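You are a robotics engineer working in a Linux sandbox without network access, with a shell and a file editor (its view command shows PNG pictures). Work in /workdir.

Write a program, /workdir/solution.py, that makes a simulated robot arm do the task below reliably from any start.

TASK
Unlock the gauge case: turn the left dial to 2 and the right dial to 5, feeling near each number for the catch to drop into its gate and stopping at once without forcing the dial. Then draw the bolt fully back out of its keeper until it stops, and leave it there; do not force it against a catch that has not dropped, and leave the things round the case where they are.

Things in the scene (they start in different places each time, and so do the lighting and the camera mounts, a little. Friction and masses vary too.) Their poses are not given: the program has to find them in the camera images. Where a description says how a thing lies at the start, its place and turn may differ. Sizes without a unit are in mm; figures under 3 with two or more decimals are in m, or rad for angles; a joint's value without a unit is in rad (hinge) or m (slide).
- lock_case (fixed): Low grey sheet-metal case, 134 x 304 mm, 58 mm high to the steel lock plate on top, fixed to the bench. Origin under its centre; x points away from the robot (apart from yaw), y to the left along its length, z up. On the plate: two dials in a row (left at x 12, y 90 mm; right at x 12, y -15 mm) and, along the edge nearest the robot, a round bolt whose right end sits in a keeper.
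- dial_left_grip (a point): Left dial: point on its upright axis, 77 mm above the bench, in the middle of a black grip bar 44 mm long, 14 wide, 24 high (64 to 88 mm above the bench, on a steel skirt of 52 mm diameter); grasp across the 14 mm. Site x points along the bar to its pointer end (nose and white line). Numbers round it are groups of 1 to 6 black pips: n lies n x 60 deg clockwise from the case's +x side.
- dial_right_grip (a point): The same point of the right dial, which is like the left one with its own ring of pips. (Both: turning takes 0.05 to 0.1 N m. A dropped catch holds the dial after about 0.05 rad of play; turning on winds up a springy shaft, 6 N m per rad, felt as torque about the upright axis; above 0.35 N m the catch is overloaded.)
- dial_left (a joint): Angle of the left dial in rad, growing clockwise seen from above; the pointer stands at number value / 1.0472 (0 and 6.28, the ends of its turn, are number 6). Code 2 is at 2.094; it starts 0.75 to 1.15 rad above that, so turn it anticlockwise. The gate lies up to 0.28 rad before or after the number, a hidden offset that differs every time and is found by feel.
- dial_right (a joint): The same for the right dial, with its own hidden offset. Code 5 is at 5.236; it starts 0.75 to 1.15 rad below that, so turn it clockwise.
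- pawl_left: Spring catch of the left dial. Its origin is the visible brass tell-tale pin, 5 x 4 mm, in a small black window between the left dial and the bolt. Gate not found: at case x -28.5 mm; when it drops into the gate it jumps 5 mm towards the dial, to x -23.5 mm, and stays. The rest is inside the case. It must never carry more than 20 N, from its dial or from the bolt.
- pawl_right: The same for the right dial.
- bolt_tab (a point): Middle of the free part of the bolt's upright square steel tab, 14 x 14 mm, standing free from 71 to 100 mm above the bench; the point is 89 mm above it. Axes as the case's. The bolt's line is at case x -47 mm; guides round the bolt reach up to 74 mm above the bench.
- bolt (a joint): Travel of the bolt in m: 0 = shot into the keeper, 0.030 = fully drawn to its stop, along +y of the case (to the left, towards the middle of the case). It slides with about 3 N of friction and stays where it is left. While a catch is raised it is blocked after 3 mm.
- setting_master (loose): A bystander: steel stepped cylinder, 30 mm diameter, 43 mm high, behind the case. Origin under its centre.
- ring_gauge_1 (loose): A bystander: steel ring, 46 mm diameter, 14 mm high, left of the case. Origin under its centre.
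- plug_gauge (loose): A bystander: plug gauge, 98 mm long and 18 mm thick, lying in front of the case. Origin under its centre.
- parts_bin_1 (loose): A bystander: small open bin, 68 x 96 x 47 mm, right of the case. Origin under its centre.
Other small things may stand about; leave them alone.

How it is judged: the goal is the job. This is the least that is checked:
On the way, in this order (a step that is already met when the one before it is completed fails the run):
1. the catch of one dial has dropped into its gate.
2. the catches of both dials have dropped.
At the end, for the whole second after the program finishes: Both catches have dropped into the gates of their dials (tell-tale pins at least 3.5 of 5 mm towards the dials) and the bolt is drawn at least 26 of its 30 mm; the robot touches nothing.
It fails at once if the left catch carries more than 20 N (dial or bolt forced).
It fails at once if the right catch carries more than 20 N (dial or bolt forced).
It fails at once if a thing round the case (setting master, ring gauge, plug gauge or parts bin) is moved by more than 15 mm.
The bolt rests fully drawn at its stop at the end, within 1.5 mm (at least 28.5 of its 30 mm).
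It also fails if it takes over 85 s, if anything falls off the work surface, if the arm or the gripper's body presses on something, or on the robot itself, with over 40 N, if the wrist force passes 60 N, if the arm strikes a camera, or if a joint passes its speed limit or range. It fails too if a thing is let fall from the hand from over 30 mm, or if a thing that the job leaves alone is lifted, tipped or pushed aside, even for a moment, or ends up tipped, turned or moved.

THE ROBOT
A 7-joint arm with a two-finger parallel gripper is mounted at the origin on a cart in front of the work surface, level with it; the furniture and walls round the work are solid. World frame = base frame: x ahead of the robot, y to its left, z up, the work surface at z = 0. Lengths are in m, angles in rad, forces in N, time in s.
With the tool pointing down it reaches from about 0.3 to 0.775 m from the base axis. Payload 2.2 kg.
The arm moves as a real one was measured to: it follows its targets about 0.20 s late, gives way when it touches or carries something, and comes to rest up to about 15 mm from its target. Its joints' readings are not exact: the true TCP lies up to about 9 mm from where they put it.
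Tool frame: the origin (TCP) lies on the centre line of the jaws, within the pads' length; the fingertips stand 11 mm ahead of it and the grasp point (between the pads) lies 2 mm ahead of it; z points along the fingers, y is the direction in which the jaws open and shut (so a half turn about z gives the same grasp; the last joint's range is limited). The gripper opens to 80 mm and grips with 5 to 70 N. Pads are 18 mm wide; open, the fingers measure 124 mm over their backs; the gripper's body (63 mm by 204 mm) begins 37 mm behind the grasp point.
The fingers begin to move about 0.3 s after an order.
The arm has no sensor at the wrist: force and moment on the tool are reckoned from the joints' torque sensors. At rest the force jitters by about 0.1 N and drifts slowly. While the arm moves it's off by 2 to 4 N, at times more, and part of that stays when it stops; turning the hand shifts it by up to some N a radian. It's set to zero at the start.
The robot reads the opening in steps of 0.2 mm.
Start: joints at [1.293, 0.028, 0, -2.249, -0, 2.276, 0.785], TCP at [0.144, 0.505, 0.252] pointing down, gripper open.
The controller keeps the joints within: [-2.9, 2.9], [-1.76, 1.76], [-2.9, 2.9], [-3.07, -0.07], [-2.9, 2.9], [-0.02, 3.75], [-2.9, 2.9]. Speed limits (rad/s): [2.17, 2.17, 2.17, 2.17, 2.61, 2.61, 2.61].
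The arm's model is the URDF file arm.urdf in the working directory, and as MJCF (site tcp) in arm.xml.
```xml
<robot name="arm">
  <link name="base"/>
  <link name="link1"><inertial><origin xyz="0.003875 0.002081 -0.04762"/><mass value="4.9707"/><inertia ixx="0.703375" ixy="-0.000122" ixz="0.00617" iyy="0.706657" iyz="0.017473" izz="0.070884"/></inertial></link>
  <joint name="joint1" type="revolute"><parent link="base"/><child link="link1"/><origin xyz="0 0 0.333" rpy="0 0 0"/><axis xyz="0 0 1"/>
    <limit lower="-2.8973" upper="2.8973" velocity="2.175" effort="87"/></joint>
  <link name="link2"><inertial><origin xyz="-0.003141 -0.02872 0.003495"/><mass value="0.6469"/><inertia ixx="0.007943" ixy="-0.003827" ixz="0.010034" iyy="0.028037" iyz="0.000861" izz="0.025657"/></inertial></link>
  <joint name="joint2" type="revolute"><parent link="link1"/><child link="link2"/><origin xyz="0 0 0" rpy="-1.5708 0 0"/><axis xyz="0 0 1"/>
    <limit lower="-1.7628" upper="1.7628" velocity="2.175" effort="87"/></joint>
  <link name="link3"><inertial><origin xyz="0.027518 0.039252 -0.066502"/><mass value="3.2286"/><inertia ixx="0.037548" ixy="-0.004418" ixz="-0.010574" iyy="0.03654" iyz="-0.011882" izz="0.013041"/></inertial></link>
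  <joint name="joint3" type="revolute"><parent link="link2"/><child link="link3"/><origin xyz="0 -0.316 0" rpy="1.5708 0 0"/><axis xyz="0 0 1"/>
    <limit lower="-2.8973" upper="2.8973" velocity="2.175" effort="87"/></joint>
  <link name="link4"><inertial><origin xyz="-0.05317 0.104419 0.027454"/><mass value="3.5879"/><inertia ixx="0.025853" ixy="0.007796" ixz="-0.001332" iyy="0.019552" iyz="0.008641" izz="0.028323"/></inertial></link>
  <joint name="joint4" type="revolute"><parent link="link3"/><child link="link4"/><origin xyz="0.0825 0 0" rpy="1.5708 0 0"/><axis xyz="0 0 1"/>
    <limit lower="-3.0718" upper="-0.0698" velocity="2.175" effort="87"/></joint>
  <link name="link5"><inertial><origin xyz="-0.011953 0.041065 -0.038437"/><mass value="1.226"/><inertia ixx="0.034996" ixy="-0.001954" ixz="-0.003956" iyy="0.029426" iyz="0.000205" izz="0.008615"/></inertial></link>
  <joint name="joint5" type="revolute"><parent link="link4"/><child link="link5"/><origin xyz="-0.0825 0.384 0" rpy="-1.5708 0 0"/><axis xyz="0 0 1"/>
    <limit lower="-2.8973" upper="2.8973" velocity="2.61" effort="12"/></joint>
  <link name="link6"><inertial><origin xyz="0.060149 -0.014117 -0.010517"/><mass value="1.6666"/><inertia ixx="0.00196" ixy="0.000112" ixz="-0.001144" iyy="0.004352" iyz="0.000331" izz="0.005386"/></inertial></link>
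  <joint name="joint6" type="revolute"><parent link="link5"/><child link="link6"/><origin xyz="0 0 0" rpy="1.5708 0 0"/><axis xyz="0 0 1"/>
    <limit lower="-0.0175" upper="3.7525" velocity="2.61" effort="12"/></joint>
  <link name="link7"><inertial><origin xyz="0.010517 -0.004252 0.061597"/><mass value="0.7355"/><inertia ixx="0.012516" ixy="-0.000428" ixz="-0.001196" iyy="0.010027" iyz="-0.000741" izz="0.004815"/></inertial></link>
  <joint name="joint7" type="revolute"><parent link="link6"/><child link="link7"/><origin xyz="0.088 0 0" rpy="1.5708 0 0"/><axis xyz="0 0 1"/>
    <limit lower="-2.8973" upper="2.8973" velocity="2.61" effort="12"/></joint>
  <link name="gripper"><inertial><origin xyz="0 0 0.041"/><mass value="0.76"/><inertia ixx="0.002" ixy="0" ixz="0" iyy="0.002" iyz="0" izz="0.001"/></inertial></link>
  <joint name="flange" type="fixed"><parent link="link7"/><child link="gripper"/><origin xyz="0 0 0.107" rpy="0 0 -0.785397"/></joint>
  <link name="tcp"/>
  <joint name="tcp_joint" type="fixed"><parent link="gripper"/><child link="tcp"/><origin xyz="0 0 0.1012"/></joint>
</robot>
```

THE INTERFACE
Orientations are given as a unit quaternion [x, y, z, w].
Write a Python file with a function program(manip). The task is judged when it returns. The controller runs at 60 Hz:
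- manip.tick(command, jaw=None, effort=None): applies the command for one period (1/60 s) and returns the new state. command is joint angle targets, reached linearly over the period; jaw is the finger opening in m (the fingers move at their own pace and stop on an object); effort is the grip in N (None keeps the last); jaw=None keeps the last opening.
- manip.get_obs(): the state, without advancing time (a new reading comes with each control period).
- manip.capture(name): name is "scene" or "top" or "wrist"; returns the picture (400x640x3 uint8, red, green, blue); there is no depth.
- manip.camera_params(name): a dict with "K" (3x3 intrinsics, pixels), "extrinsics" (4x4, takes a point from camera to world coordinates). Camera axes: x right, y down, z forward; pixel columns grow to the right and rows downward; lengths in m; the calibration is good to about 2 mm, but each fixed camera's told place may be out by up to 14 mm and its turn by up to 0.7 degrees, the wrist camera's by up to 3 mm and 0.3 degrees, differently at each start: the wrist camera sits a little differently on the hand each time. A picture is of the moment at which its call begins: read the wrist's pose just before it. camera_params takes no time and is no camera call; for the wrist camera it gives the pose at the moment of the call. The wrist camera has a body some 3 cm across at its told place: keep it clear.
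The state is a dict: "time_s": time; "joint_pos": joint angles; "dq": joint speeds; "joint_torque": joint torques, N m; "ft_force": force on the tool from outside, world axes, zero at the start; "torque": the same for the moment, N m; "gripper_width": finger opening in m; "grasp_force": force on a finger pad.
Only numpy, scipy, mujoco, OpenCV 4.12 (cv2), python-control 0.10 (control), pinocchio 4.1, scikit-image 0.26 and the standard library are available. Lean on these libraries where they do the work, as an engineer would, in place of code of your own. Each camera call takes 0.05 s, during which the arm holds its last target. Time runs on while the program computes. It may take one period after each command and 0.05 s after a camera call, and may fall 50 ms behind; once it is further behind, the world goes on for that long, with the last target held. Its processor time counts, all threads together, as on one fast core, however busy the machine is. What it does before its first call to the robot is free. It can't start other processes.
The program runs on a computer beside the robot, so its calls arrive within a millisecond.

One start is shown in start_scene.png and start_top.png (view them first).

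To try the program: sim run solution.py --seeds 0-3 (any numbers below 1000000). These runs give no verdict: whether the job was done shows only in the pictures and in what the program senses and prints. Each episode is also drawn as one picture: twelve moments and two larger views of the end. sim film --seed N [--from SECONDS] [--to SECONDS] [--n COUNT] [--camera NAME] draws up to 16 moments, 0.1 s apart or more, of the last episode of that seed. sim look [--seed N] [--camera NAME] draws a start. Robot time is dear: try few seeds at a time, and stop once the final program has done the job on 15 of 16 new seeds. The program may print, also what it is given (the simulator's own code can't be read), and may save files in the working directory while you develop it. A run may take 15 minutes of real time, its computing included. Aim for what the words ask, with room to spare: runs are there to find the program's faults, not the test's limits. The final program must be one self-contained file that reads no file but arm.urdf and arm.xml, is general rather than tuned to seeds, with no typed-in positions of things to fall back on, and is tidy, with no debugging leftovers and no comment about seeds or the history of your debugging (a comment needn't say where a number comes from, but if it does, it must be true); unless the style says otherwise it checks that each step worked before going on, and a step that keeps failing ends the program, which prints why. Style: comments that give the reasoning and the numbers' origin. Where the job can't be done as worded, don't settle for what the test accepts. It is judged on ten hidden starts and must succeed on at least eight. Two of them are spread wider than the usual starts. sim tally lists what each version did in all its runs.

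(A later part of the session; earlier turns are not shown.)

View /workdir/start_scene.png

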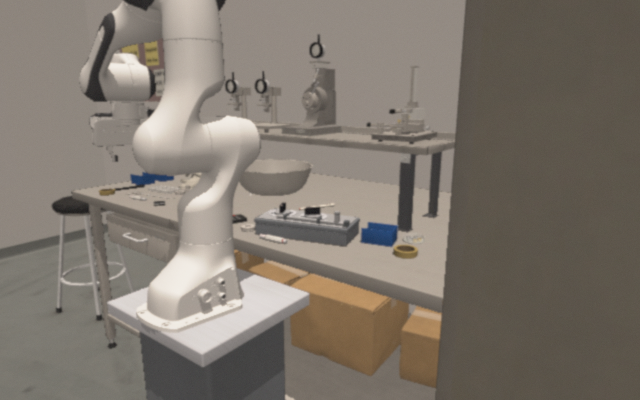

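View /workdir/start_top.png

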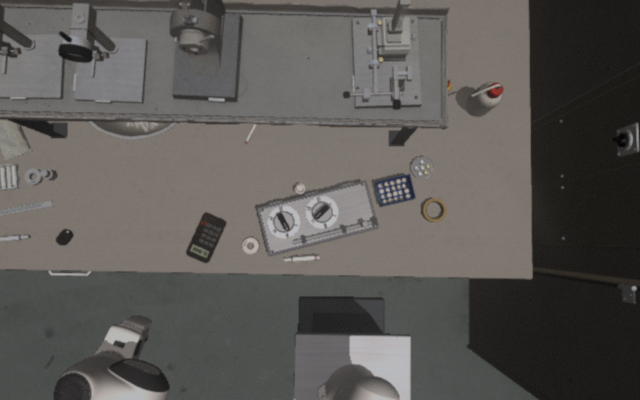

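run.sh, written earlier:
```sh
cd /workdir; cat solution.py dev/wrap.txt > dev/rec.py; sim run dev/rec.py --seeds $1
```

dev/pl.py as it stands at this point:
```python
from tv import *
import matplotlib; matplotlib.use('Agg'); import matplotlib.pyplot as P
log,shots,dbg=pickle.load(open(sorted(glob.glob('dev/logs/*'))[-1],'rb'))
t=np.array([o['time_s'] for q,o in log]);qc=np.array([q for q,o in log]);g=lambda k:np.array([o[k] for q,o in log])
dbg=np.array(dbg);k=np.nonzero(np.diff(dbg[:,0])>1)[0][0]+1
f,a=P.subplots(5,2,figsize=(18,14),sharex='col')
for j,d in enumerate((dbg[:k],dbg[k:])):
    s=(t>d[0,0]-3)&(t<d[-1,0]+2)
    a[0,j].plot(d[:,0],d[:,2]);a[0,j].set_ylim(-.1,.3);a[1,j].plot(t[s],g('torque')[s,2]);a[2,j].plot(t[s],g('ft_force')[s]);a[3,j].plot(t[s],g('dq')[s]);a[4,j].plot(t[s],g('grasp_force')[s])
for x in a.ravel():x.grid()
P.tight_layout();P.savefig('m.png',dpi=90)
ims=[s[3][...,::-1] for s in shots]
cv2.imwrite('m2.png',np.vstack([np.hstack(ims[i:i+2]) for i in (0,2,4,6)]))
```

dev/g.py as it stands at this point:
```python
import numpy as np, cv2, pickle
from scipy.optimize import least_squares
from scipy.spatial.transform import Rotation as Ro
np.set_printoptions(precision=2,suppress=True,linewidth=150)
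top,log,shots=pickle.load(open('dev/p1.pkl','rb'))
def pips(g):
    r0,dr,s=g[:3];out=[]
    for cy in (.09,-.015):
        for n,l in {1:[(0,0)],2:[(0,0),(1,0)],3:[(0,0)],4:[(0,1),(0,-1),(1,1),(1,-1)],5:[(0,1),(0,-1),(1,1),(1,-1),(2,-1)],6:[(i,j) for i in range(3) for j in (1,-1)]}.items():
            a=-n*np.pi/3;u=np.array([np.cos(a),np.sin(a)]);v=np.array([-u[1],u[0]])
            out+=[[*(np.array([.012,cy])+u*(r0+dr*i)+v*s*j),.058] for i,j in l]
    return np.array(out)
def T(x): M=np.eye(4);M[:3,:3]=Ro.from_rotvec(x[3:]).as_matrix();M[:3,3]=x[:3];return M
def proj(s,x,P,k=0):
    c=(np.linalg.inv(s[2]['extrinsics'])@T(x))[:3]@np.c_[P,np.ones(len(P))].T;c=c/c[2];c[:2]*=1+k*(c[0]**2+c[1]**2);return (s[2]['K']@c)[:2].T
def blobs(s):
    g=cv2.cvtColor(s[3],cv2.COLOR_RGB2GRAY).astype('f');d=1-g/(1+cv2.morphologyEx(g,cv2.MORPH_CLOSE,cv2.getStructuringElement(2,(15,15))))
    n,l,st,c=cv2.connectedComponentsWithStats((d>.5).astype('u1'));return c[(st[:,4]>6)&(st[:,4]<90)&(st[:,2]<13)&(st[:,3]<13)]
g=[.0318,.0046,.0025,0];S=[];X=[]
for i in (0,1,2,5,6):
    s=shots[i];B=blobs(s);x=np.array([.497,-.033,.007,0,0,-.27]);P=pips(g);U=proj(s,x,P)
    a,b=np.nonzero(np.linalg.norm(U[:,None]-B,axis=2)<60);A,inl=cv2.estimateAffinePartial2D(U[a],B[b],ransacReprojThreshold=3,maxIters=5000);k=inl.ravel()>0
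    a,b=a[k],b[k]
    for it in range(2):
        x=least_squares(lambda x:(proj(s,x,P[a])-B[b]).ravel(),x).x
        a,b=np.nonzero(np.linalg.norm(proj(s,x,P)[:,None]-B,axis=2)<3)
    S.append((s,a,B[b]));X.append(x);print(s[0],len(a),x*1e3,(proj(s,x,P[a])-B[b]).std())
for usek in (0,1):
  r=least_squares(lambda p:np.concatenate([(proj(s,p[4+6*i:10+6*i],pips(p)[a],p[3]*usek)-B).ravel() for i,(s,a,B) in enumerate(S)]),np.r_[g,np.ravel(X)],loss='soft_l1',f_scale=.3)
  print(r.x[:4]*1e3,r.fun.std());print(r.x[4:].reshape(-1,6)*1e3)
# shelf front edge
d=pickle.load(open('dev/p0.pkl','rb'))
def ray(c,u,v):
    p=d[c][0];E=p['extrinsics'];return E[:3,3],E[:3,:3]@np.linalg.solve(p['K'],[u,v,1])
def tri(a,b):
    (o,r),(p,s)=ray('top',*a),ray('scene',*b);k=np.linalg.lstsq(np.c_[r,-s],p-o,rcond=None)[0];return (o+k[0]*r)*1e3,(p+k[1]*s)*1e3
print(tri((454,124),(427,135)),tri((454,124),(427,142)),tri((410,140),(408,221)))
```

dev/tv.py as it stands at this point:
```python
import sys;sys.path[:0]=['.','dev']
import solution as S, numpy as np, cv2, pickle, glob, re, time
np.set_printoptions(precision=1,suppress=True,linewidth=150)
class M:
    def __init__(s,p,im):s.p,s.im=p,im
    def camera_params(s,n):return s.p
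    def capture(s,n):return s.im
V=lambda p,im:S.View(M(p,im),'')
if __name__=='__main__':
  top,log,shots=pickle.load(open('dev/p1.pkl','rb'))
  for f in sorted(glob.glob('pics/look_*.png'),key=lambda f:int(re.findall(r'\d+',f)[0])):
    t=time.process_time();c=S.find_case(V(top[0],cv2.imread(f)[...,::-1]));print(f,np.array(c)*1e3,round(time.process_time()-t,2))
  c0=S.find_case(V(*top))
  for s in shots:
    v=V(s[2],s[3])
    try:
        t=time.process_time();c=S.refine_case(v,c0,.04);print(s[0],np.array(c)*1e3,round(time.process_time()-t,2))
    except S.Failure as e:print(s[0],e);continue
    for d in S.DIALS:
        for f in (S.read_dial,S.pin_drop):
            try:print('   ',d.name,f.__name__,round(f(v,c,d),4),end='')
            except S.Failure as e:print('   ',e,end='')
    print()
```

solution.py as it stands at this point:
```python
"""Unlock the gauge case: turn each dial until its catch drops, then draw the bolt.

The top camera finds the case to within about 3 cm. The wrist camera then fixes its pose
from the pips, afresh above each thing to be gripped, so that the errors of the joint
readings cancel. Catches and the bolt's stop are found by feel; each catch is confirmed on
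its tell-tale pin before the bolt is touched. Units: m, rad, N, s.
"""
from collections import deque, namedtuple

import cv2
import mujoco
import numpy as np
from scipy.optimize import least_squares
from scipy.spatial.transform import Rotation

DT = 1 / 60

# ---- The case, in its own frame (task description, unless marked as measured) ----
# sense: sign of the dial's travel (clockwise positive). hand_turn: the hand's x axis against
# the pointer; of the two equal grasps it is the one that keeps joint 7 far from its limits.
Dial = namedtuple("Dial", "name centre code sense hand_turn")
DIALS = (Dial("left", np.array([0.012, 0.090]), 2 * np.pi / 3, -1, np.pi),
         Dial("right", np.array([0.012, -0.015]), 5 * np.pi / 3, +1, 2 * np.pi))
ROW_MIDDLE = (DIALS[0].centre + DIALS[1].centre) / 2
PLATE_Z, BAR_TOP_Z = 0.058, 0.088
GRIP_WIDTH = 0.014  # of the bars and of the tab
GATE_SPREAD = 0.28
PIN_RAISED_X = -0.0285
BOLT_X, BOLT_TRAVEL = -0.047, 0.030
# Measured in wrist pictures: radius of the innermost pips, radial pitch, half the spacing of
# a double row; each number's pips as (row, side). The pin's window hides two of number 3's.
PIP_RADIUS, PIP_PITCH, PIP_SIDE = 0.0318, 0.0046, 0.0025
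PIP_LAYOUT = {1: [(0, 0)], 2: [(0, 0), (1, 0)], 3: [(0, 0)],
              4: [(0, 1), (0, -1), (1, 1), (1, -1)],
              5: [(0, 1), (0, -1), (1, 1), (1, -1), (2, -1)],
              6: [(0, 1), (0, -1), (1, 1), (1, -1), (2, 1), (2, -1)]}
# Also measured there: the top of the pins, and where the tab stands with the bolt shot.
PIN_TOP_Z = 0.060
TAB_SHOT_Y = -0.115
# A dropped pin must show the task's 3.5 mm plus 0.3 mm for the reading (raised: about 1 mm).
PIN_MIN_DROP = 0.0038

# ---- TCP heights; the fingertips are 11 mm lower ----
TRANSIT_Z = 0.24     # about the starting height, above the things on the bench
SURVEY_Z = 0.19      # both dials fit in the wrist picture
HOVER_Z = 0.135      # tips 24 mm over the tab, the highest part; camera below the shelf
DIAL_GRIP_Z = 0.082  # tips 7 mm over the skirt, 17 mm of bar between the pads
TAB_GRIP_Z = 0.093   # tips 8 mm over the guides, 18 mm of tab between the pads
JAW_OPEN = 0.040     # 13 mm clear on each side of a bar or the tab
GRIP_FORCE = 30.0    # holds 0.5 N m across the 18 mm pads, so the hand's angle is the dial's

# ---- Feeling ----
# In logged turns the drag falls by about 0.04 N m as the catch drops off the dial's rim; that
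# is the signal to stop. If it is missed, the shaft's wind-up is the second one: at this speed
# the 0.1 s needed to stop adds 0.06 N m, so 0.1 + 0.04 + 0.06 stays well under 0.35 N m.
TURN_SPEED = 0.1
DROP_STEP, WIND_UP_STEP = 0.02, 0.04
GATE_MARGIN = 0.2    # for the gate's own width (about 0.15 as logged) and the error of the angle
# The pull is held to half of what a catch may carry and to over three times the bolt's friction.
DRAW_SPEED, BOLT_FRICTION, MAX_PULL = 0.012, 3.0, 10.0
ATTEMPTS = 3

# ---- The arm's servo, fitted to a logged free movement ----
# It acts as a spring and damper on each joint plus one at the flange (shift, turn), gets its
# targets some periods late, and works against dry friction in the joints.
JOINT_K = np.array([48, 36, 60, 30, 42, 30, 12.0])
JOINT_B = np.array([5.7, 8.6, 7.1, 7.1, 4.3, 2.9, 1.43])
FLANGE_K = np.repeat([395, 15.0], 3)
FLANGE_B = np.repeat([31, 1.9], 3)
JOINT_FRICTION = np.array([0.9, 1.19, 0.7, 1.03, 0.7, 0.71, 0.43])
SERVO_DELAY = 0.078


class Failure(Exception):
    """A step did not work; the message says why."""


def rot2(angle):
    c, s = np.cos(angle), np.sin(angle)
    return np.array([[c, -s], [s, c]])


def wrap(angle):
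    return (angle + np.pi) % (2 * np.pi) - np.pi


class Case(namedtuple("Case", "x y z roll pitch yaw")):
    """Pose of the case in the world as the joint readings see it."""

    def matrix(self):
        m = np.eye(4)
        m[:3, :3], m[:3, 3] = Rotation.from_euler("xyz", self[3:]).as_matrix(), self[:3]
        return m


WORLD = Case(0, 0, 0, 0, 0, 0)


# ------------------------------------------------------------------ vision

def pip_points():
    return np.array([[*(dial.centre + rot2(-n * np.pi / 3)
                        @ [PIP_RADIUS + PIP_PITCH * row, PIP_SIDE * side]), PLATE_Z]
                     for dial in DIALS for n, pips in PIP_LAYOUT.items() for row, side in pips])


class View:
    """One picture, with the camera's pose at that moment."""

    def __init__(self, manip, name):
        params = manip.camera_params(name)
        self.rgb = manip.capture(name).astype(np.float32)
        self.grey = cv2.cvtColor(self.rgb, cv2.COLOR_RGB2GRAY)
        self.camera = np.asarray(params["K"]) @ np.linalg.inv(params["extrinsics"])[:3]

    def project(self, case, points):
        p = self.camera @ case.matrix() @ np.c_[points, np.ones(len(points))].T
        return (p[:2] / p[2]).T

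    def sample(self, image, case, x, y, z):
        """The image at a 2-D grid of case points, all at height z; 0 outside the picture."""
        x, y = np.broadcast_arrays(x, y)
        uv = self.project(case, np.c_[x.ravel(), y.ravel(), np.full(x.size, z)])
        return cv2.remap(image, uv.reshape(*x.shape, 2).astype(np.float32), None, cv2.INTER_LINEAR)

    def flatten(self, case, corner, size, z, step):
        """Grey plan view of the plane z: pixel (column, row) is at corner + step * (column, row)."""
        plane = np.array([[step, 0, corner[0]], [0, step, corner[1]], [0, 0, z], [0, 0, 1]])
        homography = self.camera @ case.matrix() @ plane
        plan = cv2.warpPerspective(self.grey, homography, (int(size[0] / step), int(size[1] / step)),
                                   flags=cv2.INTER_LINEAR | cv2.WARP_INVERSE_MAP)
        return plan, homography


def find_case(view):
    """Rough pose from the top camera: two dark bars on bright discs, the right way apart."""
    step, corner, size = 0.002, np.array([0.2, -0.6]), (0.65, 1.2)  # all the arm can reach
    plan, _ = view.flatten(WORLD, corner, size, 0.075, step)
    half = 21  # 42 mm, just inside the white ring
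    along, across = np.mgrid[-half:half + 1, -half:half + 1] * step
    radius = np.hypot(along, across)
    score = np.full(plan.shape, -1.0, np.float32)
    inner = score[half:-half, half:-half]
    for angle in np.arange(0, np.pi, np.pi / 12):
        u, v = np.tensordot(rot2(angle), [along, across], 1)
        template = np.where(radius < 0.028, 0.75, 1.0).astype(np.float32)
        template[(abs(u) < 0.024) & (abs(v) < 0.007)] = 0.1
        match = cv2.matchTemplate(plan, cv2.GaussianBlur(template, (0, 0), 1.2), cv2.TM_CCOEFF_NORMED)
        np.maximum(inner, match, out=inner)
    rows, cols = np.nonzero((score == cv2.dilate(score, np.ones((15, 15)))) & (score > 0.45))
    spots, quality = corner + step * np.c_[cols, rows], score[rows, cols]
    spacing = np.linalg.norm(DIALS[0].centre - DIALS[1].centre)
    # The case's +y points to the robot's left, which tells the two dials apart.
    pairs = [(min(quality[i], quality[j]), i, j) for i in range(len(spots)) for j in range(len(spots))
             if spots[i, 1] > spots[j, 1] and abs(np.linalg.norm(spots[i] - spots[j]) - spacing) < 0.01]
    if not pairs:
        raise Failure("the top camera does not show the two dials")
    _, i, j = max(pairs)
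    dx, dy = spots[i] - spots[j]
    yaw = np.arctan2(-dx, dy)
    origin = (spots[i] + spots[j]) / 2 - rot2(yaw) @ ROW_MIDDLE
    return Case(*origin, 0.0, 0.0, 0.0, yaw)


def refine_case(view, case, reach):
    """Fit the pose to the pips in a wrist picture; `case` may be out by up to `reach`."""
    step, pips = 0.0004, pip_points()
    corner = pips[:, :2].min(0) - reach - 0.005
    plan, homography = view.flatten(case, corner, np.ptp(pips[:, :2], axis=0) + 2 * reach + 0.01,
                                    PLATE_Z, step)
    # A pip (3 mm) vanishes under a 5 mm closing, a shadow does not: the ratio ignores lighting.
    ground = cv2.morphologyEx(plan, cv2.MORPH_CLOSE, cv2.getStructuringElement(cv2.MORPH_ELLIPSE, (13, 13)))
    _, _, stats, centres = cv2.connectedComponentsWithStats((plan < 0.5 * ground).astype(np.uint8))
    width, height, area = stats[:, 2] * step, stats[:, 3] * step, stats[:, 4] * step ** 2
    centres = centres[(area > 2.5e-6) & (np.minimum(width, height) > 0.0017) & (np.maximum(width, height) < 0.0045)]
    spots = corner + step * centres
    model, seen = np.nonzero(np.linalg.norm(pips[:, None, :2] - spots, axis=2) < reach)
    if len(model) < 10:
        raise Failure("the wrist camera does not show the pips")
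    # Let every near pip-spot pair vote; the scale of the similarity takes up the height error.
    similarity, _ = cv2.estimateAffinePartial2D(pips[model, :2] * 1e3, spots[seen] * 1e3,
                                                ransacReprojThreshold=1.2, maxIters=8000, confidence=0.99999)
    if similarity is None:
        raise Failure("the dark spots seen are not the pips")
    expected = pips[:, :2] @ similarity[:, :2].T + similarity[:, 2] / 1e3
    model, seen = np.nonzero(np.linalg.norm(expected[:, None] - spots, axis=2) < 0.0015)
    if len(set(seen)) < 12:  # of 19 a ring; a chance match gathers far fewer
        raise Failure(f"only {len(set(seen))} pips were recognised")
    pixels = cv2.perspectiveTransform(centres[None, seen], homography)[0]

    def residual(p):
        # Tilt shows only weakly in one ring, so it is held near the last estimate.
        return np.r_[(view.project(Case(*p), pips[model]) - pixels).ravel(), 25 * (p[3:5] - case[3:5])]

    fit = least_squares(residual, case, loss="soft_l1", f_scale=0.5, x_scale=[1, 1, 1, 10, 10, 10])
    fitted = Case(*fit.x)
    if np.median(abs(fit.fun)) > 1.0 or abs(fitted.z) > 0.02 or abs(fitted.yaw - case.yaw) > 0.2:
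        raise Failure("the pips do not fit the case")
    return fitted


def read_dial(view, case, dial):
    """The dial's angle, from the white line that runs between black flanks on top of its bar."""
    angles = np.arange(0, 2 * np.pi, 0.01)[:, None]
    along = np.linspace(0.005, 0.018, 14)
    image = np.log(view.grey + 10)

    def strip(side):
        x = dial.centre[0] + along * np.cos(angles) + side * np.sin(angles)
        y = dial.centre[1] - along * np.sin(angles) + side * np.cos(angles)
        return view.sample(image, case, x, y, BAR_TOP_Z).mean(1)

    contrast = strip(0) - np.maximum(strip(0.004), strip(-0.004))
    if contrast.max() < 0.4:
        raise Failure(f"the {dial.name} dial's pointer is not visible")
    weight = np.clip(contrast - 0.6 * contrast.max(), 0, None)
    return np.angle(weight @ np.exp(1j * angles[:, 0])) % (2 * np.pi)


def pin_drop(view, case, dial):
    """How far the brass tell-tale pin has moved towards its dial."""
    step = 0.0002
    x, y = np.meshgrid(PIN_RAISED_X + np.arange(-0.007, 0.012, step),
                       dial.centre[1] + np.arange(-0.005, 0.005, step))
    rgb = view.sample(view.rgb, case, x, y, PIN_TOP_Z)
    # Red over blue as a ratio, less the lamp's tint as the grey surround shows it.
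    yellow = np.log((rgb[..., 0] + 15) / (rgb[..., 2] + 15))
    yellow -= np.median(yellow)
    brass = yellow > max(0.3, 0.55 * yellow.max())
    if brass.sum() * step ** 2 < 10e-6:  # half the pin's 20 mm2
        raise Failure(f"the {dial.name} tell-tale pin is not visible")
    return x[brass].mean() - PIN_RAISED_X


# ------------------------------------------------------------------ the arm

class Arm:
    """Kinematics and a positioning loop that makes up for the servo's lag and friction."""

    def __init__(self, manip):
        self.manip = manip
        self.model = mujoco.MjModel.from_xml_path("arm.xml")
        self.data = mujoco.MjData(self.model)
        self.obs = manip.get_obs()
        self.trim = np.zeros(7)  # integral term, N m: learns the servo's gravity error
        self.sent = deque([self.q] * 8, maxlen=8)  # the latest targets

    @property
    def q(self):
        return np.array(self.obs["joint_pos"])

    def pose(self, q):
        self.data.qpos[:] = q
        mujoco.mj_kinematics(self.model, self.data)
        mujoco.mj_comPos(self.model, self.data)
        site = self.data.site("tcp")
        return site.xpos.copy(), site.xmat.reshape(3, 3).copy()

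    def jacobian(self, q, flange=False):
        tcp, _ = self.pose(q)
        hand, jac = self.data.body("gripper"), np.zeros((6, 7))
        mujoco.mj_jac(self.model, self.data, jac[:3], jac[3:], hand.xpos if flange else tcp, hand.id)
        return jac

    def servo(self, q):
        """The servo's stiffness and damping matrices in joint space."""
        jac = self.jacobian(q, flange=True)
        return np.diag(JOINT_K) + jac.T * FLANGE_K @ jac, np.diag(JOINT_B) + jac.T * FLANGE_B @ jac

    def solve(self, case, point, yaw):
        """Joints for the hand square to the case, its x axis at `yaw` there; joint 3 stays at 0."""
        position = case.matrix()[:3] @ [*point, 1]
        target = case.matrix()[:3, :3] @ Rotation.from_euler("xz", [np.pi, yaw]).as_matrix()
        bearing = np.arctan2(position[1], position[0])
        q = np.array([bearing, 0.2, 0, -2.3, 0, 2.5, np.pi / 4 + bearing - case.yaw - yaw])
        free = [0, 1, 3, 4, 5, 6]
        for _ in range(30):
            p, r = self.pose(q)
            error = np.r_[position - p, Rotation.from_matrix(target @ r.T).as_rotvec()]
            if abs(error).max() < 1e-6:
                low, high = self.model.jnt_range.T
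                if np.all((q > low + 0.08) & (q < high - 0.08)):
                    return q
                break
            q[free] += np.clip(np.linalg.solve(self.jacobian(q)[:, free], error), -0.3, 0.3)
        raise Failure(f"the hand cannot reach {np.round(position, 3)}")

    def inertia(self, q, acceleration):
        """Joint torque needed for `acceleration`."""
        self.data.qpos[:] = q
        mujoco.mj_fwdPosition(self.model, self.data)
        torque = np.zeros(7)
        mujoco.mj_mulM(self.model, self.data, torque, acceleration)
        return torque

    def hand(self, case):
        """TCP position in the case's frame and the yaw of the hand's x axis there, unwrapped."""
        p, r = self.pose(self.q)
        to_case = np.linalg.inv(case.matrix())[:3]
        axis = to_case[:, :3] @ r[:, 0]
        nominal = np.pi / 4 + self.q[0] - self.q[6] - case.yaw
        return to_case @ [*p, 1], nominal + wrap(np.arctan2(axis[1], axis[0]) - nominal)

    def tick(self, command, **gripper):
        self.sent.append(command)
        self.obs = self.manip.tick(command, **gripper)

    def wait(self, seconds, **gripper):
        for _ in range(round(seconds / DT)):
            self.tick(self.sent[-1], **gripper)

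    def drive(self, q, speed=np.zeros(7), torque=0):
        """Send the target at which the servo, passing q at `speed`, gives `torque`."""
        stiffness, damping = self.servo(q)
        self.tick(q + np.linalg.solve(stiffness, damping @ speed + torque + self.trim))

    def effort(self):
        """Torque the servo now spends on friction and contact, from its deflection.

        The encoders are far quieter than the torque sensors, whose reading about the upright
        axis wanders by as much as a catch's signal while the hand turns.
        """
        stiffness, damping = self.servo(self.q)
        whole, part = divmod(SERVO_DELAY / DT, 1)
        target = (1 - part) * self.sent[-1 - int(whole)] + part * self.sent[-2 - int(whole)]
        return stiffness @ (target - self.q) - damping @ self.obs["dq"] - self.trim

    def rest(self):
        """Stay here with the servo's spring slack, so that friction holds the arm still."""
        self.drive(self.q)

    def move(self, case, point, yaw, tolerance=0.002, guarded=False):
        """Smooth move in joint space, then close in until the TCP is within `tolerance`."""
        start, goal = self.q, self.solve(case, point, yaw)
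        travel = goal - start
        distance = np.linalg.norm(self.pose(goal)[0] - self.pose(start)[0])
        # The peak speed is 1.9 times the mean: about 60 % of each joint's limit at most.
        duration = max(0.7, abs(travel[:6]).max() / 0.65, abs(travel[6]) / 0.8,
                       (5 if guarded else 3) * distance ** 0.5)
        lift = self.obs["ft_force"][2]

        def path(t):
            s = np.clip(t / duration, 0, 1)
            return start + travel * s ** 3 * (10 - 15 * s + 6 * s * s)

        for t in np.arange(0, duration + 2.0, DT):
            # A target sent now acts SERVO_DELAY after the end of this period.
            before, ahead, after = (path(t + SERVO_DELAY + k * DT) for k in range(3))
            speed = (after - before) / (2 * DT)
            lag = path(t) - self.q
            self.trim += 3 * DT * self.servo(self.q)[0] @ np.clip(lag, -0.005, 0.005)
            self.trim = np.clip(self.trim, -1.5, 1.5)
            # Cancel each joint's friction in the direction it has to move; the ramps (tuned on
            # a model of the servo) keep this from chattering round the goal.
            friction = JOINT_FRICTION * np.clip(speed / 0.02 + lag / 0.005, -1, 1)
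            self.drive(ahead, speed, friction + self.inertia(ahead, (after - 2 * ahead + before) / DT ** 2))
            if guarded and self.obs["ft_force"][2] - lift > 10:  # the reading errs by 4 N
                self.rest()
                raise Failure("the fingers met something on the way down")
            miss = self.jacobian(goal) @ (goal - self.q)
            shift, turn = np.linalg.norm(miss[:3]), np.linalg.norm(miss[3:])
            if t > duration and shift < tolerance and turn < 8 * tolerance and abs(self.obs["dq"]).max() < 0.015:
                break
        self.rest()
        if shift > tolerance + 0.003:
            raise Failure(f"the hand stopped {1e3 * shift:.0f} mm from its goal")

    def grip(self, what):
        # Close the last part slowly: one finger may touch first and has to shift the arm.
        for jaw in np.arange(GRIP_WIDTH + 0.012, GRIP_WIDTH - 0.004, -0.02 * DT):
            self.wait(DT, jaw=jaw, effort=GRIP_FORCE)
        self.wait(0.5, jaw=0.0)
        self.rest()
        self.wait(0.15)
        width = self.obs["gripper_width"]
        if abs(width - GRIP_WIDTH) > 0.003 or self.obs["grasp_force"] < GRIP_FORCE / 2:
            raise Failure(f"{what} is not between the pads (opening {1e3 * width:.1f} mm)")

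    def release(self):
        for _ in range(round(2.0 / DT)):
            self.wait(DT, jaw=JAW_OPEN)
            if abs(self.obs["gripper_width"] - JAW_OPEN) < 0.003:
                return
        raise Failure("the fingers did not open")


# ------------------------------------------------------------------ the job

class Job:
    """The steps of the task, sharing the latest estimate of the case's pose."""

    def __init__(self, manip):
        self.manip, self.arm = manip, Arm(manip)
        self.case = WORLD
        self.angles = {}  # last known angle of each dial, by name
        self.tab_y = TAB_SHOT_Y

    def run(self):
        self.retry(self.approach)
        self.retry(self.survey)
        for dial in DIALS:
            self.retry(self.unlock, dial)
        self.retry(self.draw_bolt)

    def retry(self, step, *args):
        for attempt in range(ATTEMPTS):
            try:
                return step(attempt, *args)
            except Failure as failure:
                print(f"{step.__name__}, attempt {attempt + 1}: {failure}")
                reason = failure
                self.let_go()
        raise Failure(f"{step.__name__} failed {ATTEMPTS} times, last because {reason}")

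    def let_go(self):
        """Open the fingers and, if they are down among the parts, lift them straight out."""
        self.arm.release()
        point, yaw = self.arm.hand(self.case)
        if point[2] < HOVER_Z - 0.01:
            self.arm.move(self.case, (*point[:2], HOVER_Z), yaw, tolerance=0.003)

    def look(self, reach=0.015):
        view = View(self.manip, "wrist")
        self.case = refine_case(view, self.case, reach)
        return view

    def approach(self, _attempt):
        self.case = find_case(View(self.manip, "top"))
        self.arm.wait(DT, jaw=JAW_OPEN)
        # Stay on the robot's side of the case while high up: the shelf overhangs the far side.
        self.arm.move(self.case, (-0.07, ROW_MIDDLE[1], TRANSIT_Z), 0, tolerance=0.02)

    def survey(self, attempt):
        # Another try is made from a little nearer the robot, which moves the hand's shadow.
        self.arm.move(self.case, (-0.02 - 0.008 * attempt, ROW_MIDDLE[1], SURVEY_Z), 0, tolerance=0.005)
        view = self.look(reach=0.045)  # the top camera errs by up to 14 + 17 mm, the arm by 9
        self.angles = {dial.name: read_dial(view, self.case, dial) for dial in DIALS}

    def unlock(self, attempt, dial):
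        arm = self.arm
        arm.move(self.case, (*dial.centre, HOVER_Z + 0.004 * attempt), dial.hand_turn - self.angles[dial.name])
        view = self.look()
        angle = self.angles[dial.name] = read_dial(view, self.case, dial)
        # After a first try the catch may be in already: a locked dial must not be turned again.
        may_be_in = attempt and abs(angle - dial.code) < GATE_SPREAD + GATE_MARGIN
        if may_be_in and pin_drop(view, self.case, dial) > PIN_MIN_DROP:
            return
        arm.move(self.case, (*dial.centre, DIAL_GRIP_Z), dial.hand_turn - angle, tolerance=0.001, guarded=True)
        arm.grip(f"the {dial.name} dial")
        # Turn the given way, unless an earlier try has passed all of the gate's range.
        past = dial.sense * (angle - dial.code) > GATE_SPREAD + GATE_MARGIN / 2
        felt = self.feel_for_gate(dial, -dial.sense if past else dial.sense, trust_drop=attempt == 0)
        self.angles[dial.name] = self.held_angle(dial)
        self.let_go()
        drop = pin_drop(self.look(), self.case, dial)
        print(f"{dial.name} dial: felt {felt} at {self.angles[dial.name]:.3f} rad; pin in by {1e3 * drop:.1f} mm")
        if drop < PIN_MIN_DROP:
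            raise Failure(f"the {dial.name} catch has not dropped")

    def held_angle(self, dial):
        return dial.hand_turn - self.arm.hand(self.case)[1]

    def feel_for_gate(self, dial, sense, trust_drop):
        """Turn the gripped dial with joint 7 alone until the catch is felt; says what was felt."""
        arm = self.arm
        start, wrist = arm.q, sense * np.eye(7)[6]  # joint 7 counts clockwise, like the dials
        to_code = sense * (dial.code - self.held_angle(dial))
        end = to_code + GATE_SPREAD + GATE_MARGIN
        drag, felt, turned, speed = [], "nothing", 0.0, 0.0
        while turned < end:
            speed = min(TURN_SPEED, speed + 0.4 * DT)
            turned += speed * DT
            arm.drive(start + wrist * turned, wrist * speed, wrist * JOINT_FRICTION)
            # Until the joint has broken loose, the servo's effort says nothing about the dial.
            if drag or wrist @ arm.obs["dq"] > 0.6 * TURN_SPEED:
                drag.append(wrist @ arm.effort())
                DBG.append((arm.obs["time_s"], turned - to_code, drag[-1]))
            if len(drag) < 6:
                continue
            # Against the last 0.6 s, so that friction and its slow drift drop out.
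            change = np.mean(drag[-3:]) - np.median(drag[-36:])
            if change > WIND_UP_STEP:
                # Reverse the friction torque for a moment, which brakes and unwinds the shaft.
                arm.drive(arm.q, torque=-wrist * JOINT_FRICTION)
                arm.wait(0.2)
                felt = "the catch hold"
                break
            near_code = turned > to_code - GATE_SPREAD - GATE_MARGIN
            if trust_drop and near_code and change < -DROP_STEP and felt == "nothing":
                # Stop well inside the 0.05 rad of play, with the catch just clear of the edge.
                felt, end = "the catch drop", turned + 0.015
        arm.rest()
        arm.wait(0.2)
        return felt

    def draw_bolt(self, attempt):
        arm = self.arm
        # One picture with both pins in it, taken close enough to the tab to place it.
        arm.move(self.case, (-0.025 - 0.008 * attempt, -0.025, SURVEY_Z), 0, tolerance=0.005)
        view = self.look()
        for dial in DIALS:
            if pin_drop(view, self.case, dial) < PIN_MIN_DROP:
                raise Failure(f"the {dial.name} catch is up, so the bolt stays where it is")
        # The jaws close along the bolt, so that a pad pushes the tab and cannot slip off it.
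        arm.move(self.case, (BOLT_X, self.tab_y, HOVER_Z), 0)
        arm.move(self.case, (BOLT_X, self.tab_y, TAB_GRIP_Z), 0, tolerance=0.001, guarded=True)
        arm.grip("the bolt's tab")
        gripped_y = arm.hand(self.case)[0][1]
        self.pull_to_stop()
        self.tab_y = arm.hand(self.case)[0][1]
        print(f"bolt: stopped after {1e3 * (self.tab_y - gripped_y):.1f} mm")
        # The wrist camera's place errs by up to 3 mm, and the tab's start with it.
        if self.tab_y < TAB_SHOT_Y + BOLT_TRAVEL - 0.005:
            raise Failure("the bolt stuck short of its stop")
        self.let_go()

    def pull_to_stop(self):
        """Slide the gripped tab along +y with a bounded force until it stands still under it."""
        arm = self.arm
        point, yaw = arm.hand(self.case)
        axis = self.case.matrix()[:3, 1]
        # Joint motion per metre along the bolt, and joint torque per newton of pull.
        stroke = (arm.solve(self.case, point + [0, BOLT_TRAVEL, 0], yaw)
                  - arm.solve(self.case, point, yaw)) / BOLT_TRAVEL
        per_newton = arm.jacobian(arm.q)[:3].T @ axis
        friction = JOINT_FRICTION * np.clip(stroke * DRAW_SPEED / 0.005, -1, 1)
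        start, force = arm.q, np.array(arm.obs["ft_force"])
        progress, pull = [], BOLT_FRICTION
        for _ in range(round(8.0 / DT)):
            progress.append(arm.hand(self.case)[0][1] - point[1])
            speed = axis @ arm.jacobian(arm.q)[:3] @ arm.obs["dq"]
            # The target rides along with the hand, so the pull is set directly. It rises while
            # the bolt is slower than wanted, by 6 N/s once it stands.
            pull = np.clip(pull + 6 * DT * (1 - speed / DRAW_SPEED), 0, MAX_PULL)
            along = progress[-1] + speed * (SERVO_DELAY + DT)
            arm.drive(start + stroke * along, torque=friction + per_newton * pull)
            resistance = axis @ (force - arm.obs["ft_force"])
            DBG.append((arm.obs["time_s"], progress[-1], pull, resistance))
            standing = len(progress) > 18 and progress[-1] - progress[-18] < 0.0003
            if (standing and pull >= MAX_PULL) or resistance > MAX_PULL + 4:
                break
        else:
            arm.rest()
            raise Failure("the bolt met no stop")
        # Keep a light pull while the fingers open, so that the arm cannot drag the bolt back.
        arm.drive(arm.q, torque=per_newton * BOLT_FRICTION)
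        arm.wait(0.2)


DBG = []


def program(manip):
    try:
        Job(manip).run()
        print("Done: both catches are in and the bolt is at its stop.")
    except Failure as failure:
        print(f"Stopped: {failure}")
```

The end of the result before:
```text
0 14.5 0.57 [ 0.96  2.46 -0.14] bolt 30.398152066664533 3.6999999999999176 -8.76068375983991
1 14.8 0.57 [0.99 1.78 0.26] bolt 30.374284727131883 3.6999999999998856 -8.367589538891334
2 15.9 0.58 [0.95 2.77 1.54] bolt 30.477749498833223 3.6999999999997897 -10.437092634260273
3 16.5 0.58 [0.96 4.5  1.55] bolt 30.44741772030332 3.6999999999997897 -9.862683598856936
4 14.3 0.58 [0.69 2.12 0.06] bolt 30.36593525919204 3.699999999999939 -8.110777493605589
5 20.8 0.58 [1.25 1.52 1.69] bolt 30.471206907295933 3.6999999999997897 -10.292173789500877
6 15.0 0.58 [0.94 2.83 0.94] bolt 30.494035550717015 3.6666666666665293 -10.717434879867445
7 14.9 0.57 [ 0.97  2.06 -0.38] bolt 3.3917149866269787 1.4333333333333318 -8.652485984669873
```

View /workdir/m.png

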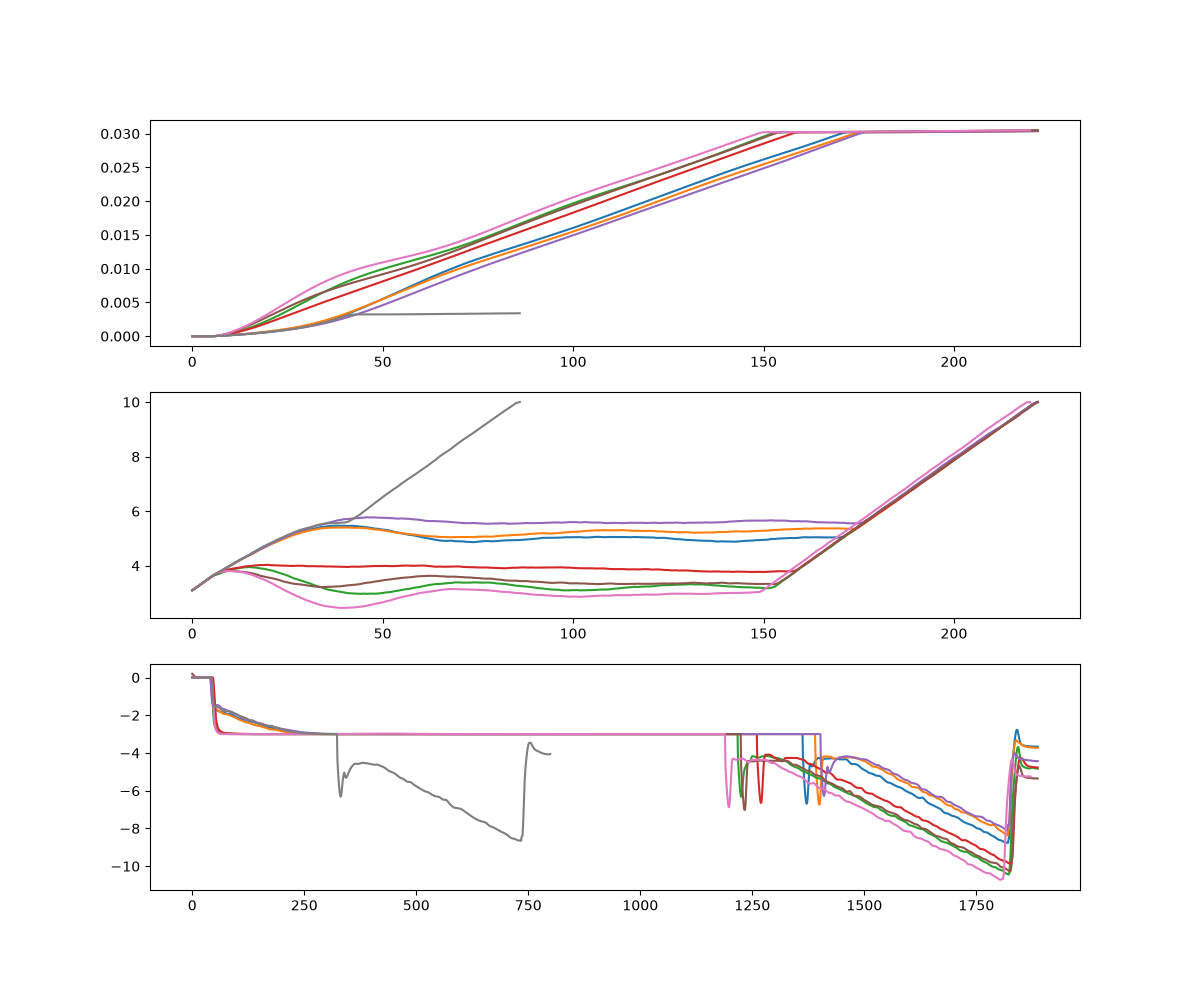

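```bash
cd /workdir; cat >> dev/wrap.txt <<'E'
_run = Job.run
def run2(self):
    _run(self)
    self.arm.move(self.case, (-0.025, -0.025, SURVEY_Z), 0, tolerance=0.005); self.look()
Job.run = run2
E
rm dev/logs/*; sh dev/run.sh 0-2
cat > dev/pl.py <<'E'
from tv import *
import matplotlib; matplotlib.use('Agg'); import matplotlib.pyplot as P
N=int(sys.argv[1]);f,a=P.subplots(N,4,figsize=(20,2.6*N),squeeze=False);O=[]
for r,fn in enumerate(sorted(glob.glob('dev/logs/*'))[-N:]):
    log,shots,dbg=pickle.load(open(fn,'rb'))
    t=np.array([o['time_s'] for q,o in log]);g=lambda k:np.array([o[k] for q,o in log])
    d=np.array([x for x in dbg if len(x)==3]);b=np.array([x for x in dbg if len(x)==4])
    for j,e in enumerate(np.split(d,np.nonzero(np.diff(d[:,0])>1)[0]+1)):a[r,min(j,1)].plot(e[:,1],e[:,2]-np.median(e[:,2]));a[r,min(j,1)].set_ylim(-.08,.08)
    if len(b):a[r,2].plot(b[:,0],b[:,1:]*[1e3,1,1])
    a[r,3].plot(t,g('ft_force'))
    c=S.find_case(V(*shots[0][2:]));row=[]
    for s in shots[-2:]:
        v=V(*s[2:]);c=S.refine_case(v,c,.045);c=S.refine_case(v,c,.01)
        y,x=np.meshgrid(np.arange(-.05,-.14,-.000125),np.arange(-.025,-.06,-.000125))
        im=v.sample(v.rgb,c,x,y,.095)[...,::-1];im=cv2.convertScaleAbs(im,alpha=130/np.median(im))
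        for yy in range(0,720,80):cv2.line(im,(yy,0),(yy,20),(0,0,255));cv2.putText(im,str(-50-yy//8),(yy,35),0,.5,(0,0,255))
        yc=520 if not row else 280
        cv2.rectangle(im,(yc-56,176-56),(yc+56,176+56),(0,255,0));row.append(im)
    O.append(np.hstack(row))
for x in a.ravel():x.grid()
P.tight_layout();P.savefig('m.png',dpi=85);cv2.imwrite('m2.png',np.vstack(O))
E
python dev/pl.py 3
```

View /workdir/m.png

View /workdir/m2.png

```text
seed 0: ran (43.62 s)
  peaks (forces smoothed over 0.04 s; joint_speed as a share of its limit): {'wrist_N': 10.06, 'joint_speed': 0.57}
  printed:
    left dial: felt the catch drop at 2.136 rad; pin in by 5.3 mm
    right dial: felt the catch drop at 5.290 rad; pin in by 5.3 mm
    bolt: stopped after 30.5 mm
    Done: both catches are in and the bolt is at its stop.
    /workdir/dev/logs/1799222406348.pkl
seed 1: ran (42.98 s)
  peaks (forces smoothed over 0.04 s; joint_speed as a share of its limit): {'wrist_N': 8.93, 'joint_speed': 0.57}
  printed:
    left dial: felt the catch drop at 2.086 rad; pin in by 5.3 mm
    right dial: felt the catch drop at 4.950 rad; pin in by 5.2 mm
    bolt: stopped after 30.4 mm
    Done: both catches are in and the bolt is at its stop.
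    /workdir/dev/logs/1799222406965.pkl
seed 2: ran (45.32 s)
  peaks (forces smoothed over 0.04 s; joint_speed as a share of its limit): {'wrist_N': 8.83, 'joint_speed': 0.57}
  printed:
    left dial: felt the catch drop at 2.070 rad; pin in by 5.3 mm
    right dial: felt the catch drop at 5.232 rad; pin in by 5.3 mm
    bolt: stopped after 30.5 mm
    Done: both catches are in and the bolt is at its stop.
    /workdir/dev/logs/1799222408980.pkl
seed 0 drawn, picture: /workdir/pics/film_6_0.png
seed 1 drawn, picture: /workdir/pics/film_6_1.png
seed 2 drawn, picture: /workdir/pics/film_6_2.png
3 run
```

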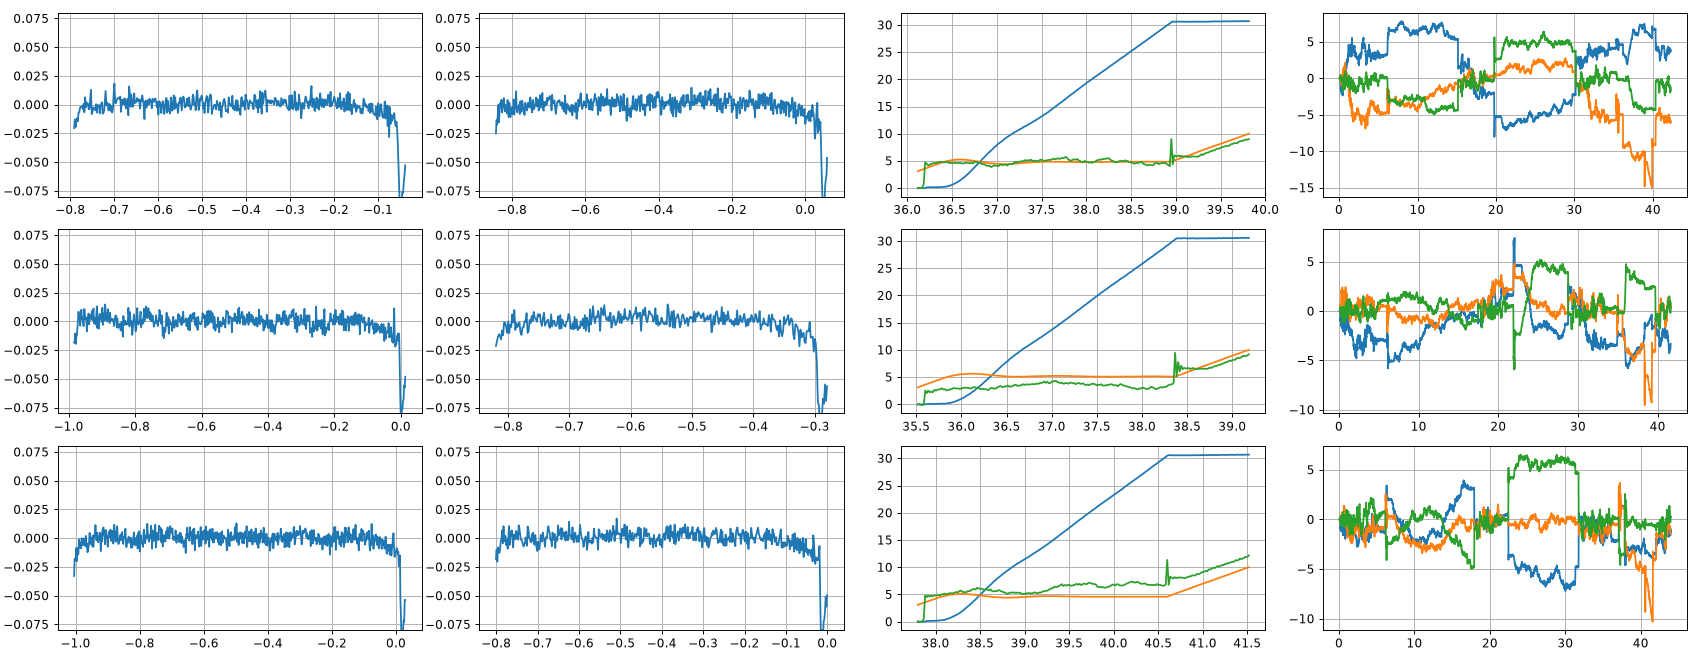

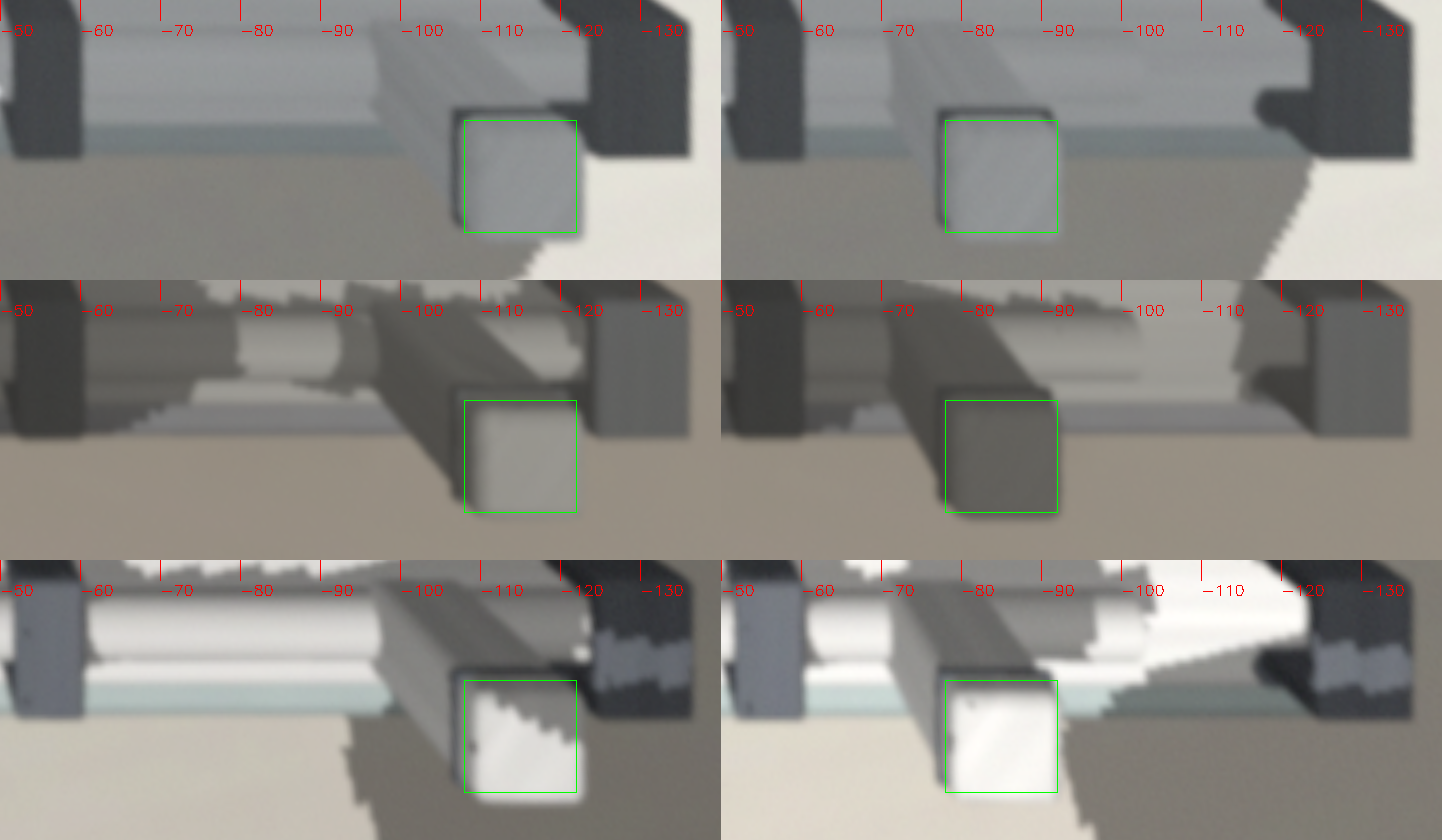

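```bash
cd /workdir; cat > dev/rg.py <<'E'
from tv import *
top,log,shots=pickle.load(open('dev/p1.pkl','rb'));R=[]
for f in sorted(glob.glob('pics/look_*.png'),key=lambda f:int(re.findall(r'\d+',f)[0])):
    v=V(top[0],cv2.imread(f)[...,::-1]);c=S.find_case(v)
    x,y=np.meshgrid(np.arange(.25,.37,.001),c.y+np.arange(-.1,.1,.005))
    p=np.median(v.sample(v.rgb[...,0]-v.rgb[...,1]*.5,S.WORLD,x,y,0),0);edge=x[0,np.argmax(np.gradient(p))]
    R.append([c.x-edge,(c.matrix()@[.012,.09,0,1])[0]-edge,edge])
R=np.array(R)*1e3;print(R[0],R.min(0),R.max(0));print(np.sort(R[:,0]-R[0,0]+500))
E
python dev/rg.py
python - <<'E'
s=open('/workdir/solution.py').read()
def rep(a,b):
    global s
    assert s.count(a)==1,a
    s=s.replace(a,b)
rep("DROP_STEP, WIND_UP_STEP = 0.02, 0.04","DROP_STEP, WIND_UP_STEP = 0.03, 0.04")
rep('''# In logged turns the drag falls by about 0.04 N m as the catch drops off the dial's rim; that
# is the signal to stop. If it is missed, the shaft's wind-up is the second one: at this speed
# the 0.1 s needed to stop adds 0.06 N m, so 0.1 + 0.04 + 0.06 stays well under 0.35 N m.''',
'''# In logged turns the drag falls by 0.05 N m or more as the catch drops (noise: 0.005); that is
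# the signal to stop. If it is missed, the shaft's wind-up is the second one: at this speed the
# 0.15 s needed to notice and stop add 0.09 N m, and 0.1 + 0.04 + 0.09 is well under 0.35 N m.''')
rep('''        self.pull_to_stop()
        self.tab_y = arm.hand(self.case)[0][1]
        print(f"bolt: stopped after {1e3 * (self.tab_y - gripped_y):.1f} mm")
''','''        stopped = self.pull_to_stop()
        self.tab_y = arm.hand(self.case)[0][1]
        print(f"bolt: drawn by {1e3 * (self.tab_y - gripped_y):.1f} mm")
        if not stopped:
            raise Failure("the bolt met no stop")
''')
rep('''with a bounded force until it stands still under it."""''','''with a bounded force; True if it came up against something."""''')
rep('''            if (standing and pull >= MAX_PULL) or resistance > MAX_PULL + 4:
                break
        else:
            arm.rest()
            raise Failure("the bolt met no stop")
''','''            # The force reading, allowed its 4 N of error, is a second limit on the pull.
            stopped = standing and pull >= MAX_PULL or resistance > MAX_PULL + 4
            if stopped:
                break
''')
rep('''per_newton * BOLT_FRICTION)
        arm.wait(0.2)
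''','''per_newton * BOLT_FRICTION)
        arm.wait(0.2)
        return stopped
''')
open('/workdir/solution.py','w').write(s)
E
cat solution.py dev/wrap.txt > dev/fault.py; cat >> dev/fault.py <<'E'
# fault injection: left dial stops early once (false drop); right dial ignores the drop
_feel = Job.feel_for_gate
def feel2(self, dial, sense, trust_drop):
    global DROP_STEP
    DROP_STEP = -1 if dial.name == "left" else 9
    return _feel(self, dial, sense, trust_drop)
Job.feel_for_gate = feel2
E
sim run dev/fault.py --seeds 25; python dev/pl.py 1
```

View /workdir/m.png

```text
[229.5 267.4 267. ] [141.6 133.9 252. ] [291.5 319.3 344. ]
[412.  418.7 422.2 423.8 448.8 448.8 450.4 454.4 455.1 462.8 463.1 466.5 467.9 470.5 472.9 473.4 477.4 485.3 500.  501.8 503.2 508.3 511.6 513.5
 518.8 535.5 536.  545.9 547.7 562. ]
seed 25: ran (53.45 s)
  peaks (forces smoothed over 0.04 s; joint_speed as a share of its limit): {'wrist_N': 9.45, 'joint_speed': 0.58}
  printed:
    left dial: felt the catch drop at 2.564 rad; pin in by 1.3 mm
    unlock, attempt 1: the left catch has not dropped
    left dial: felt the catch hold at 2.279 rad; pin in by 5.3 mm
    right dial: felt the catch hold at 5.538 rad; pin in by 5.4 mm
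    bolt: drawn by 30.4 mm
    Done: both catches are in and the bolt is at its stop.
    /workdir/dev/logs/1799222485842.pkl
seed 25 drawn, picture: /workdir/pics/film_7_25.png
1 run
```

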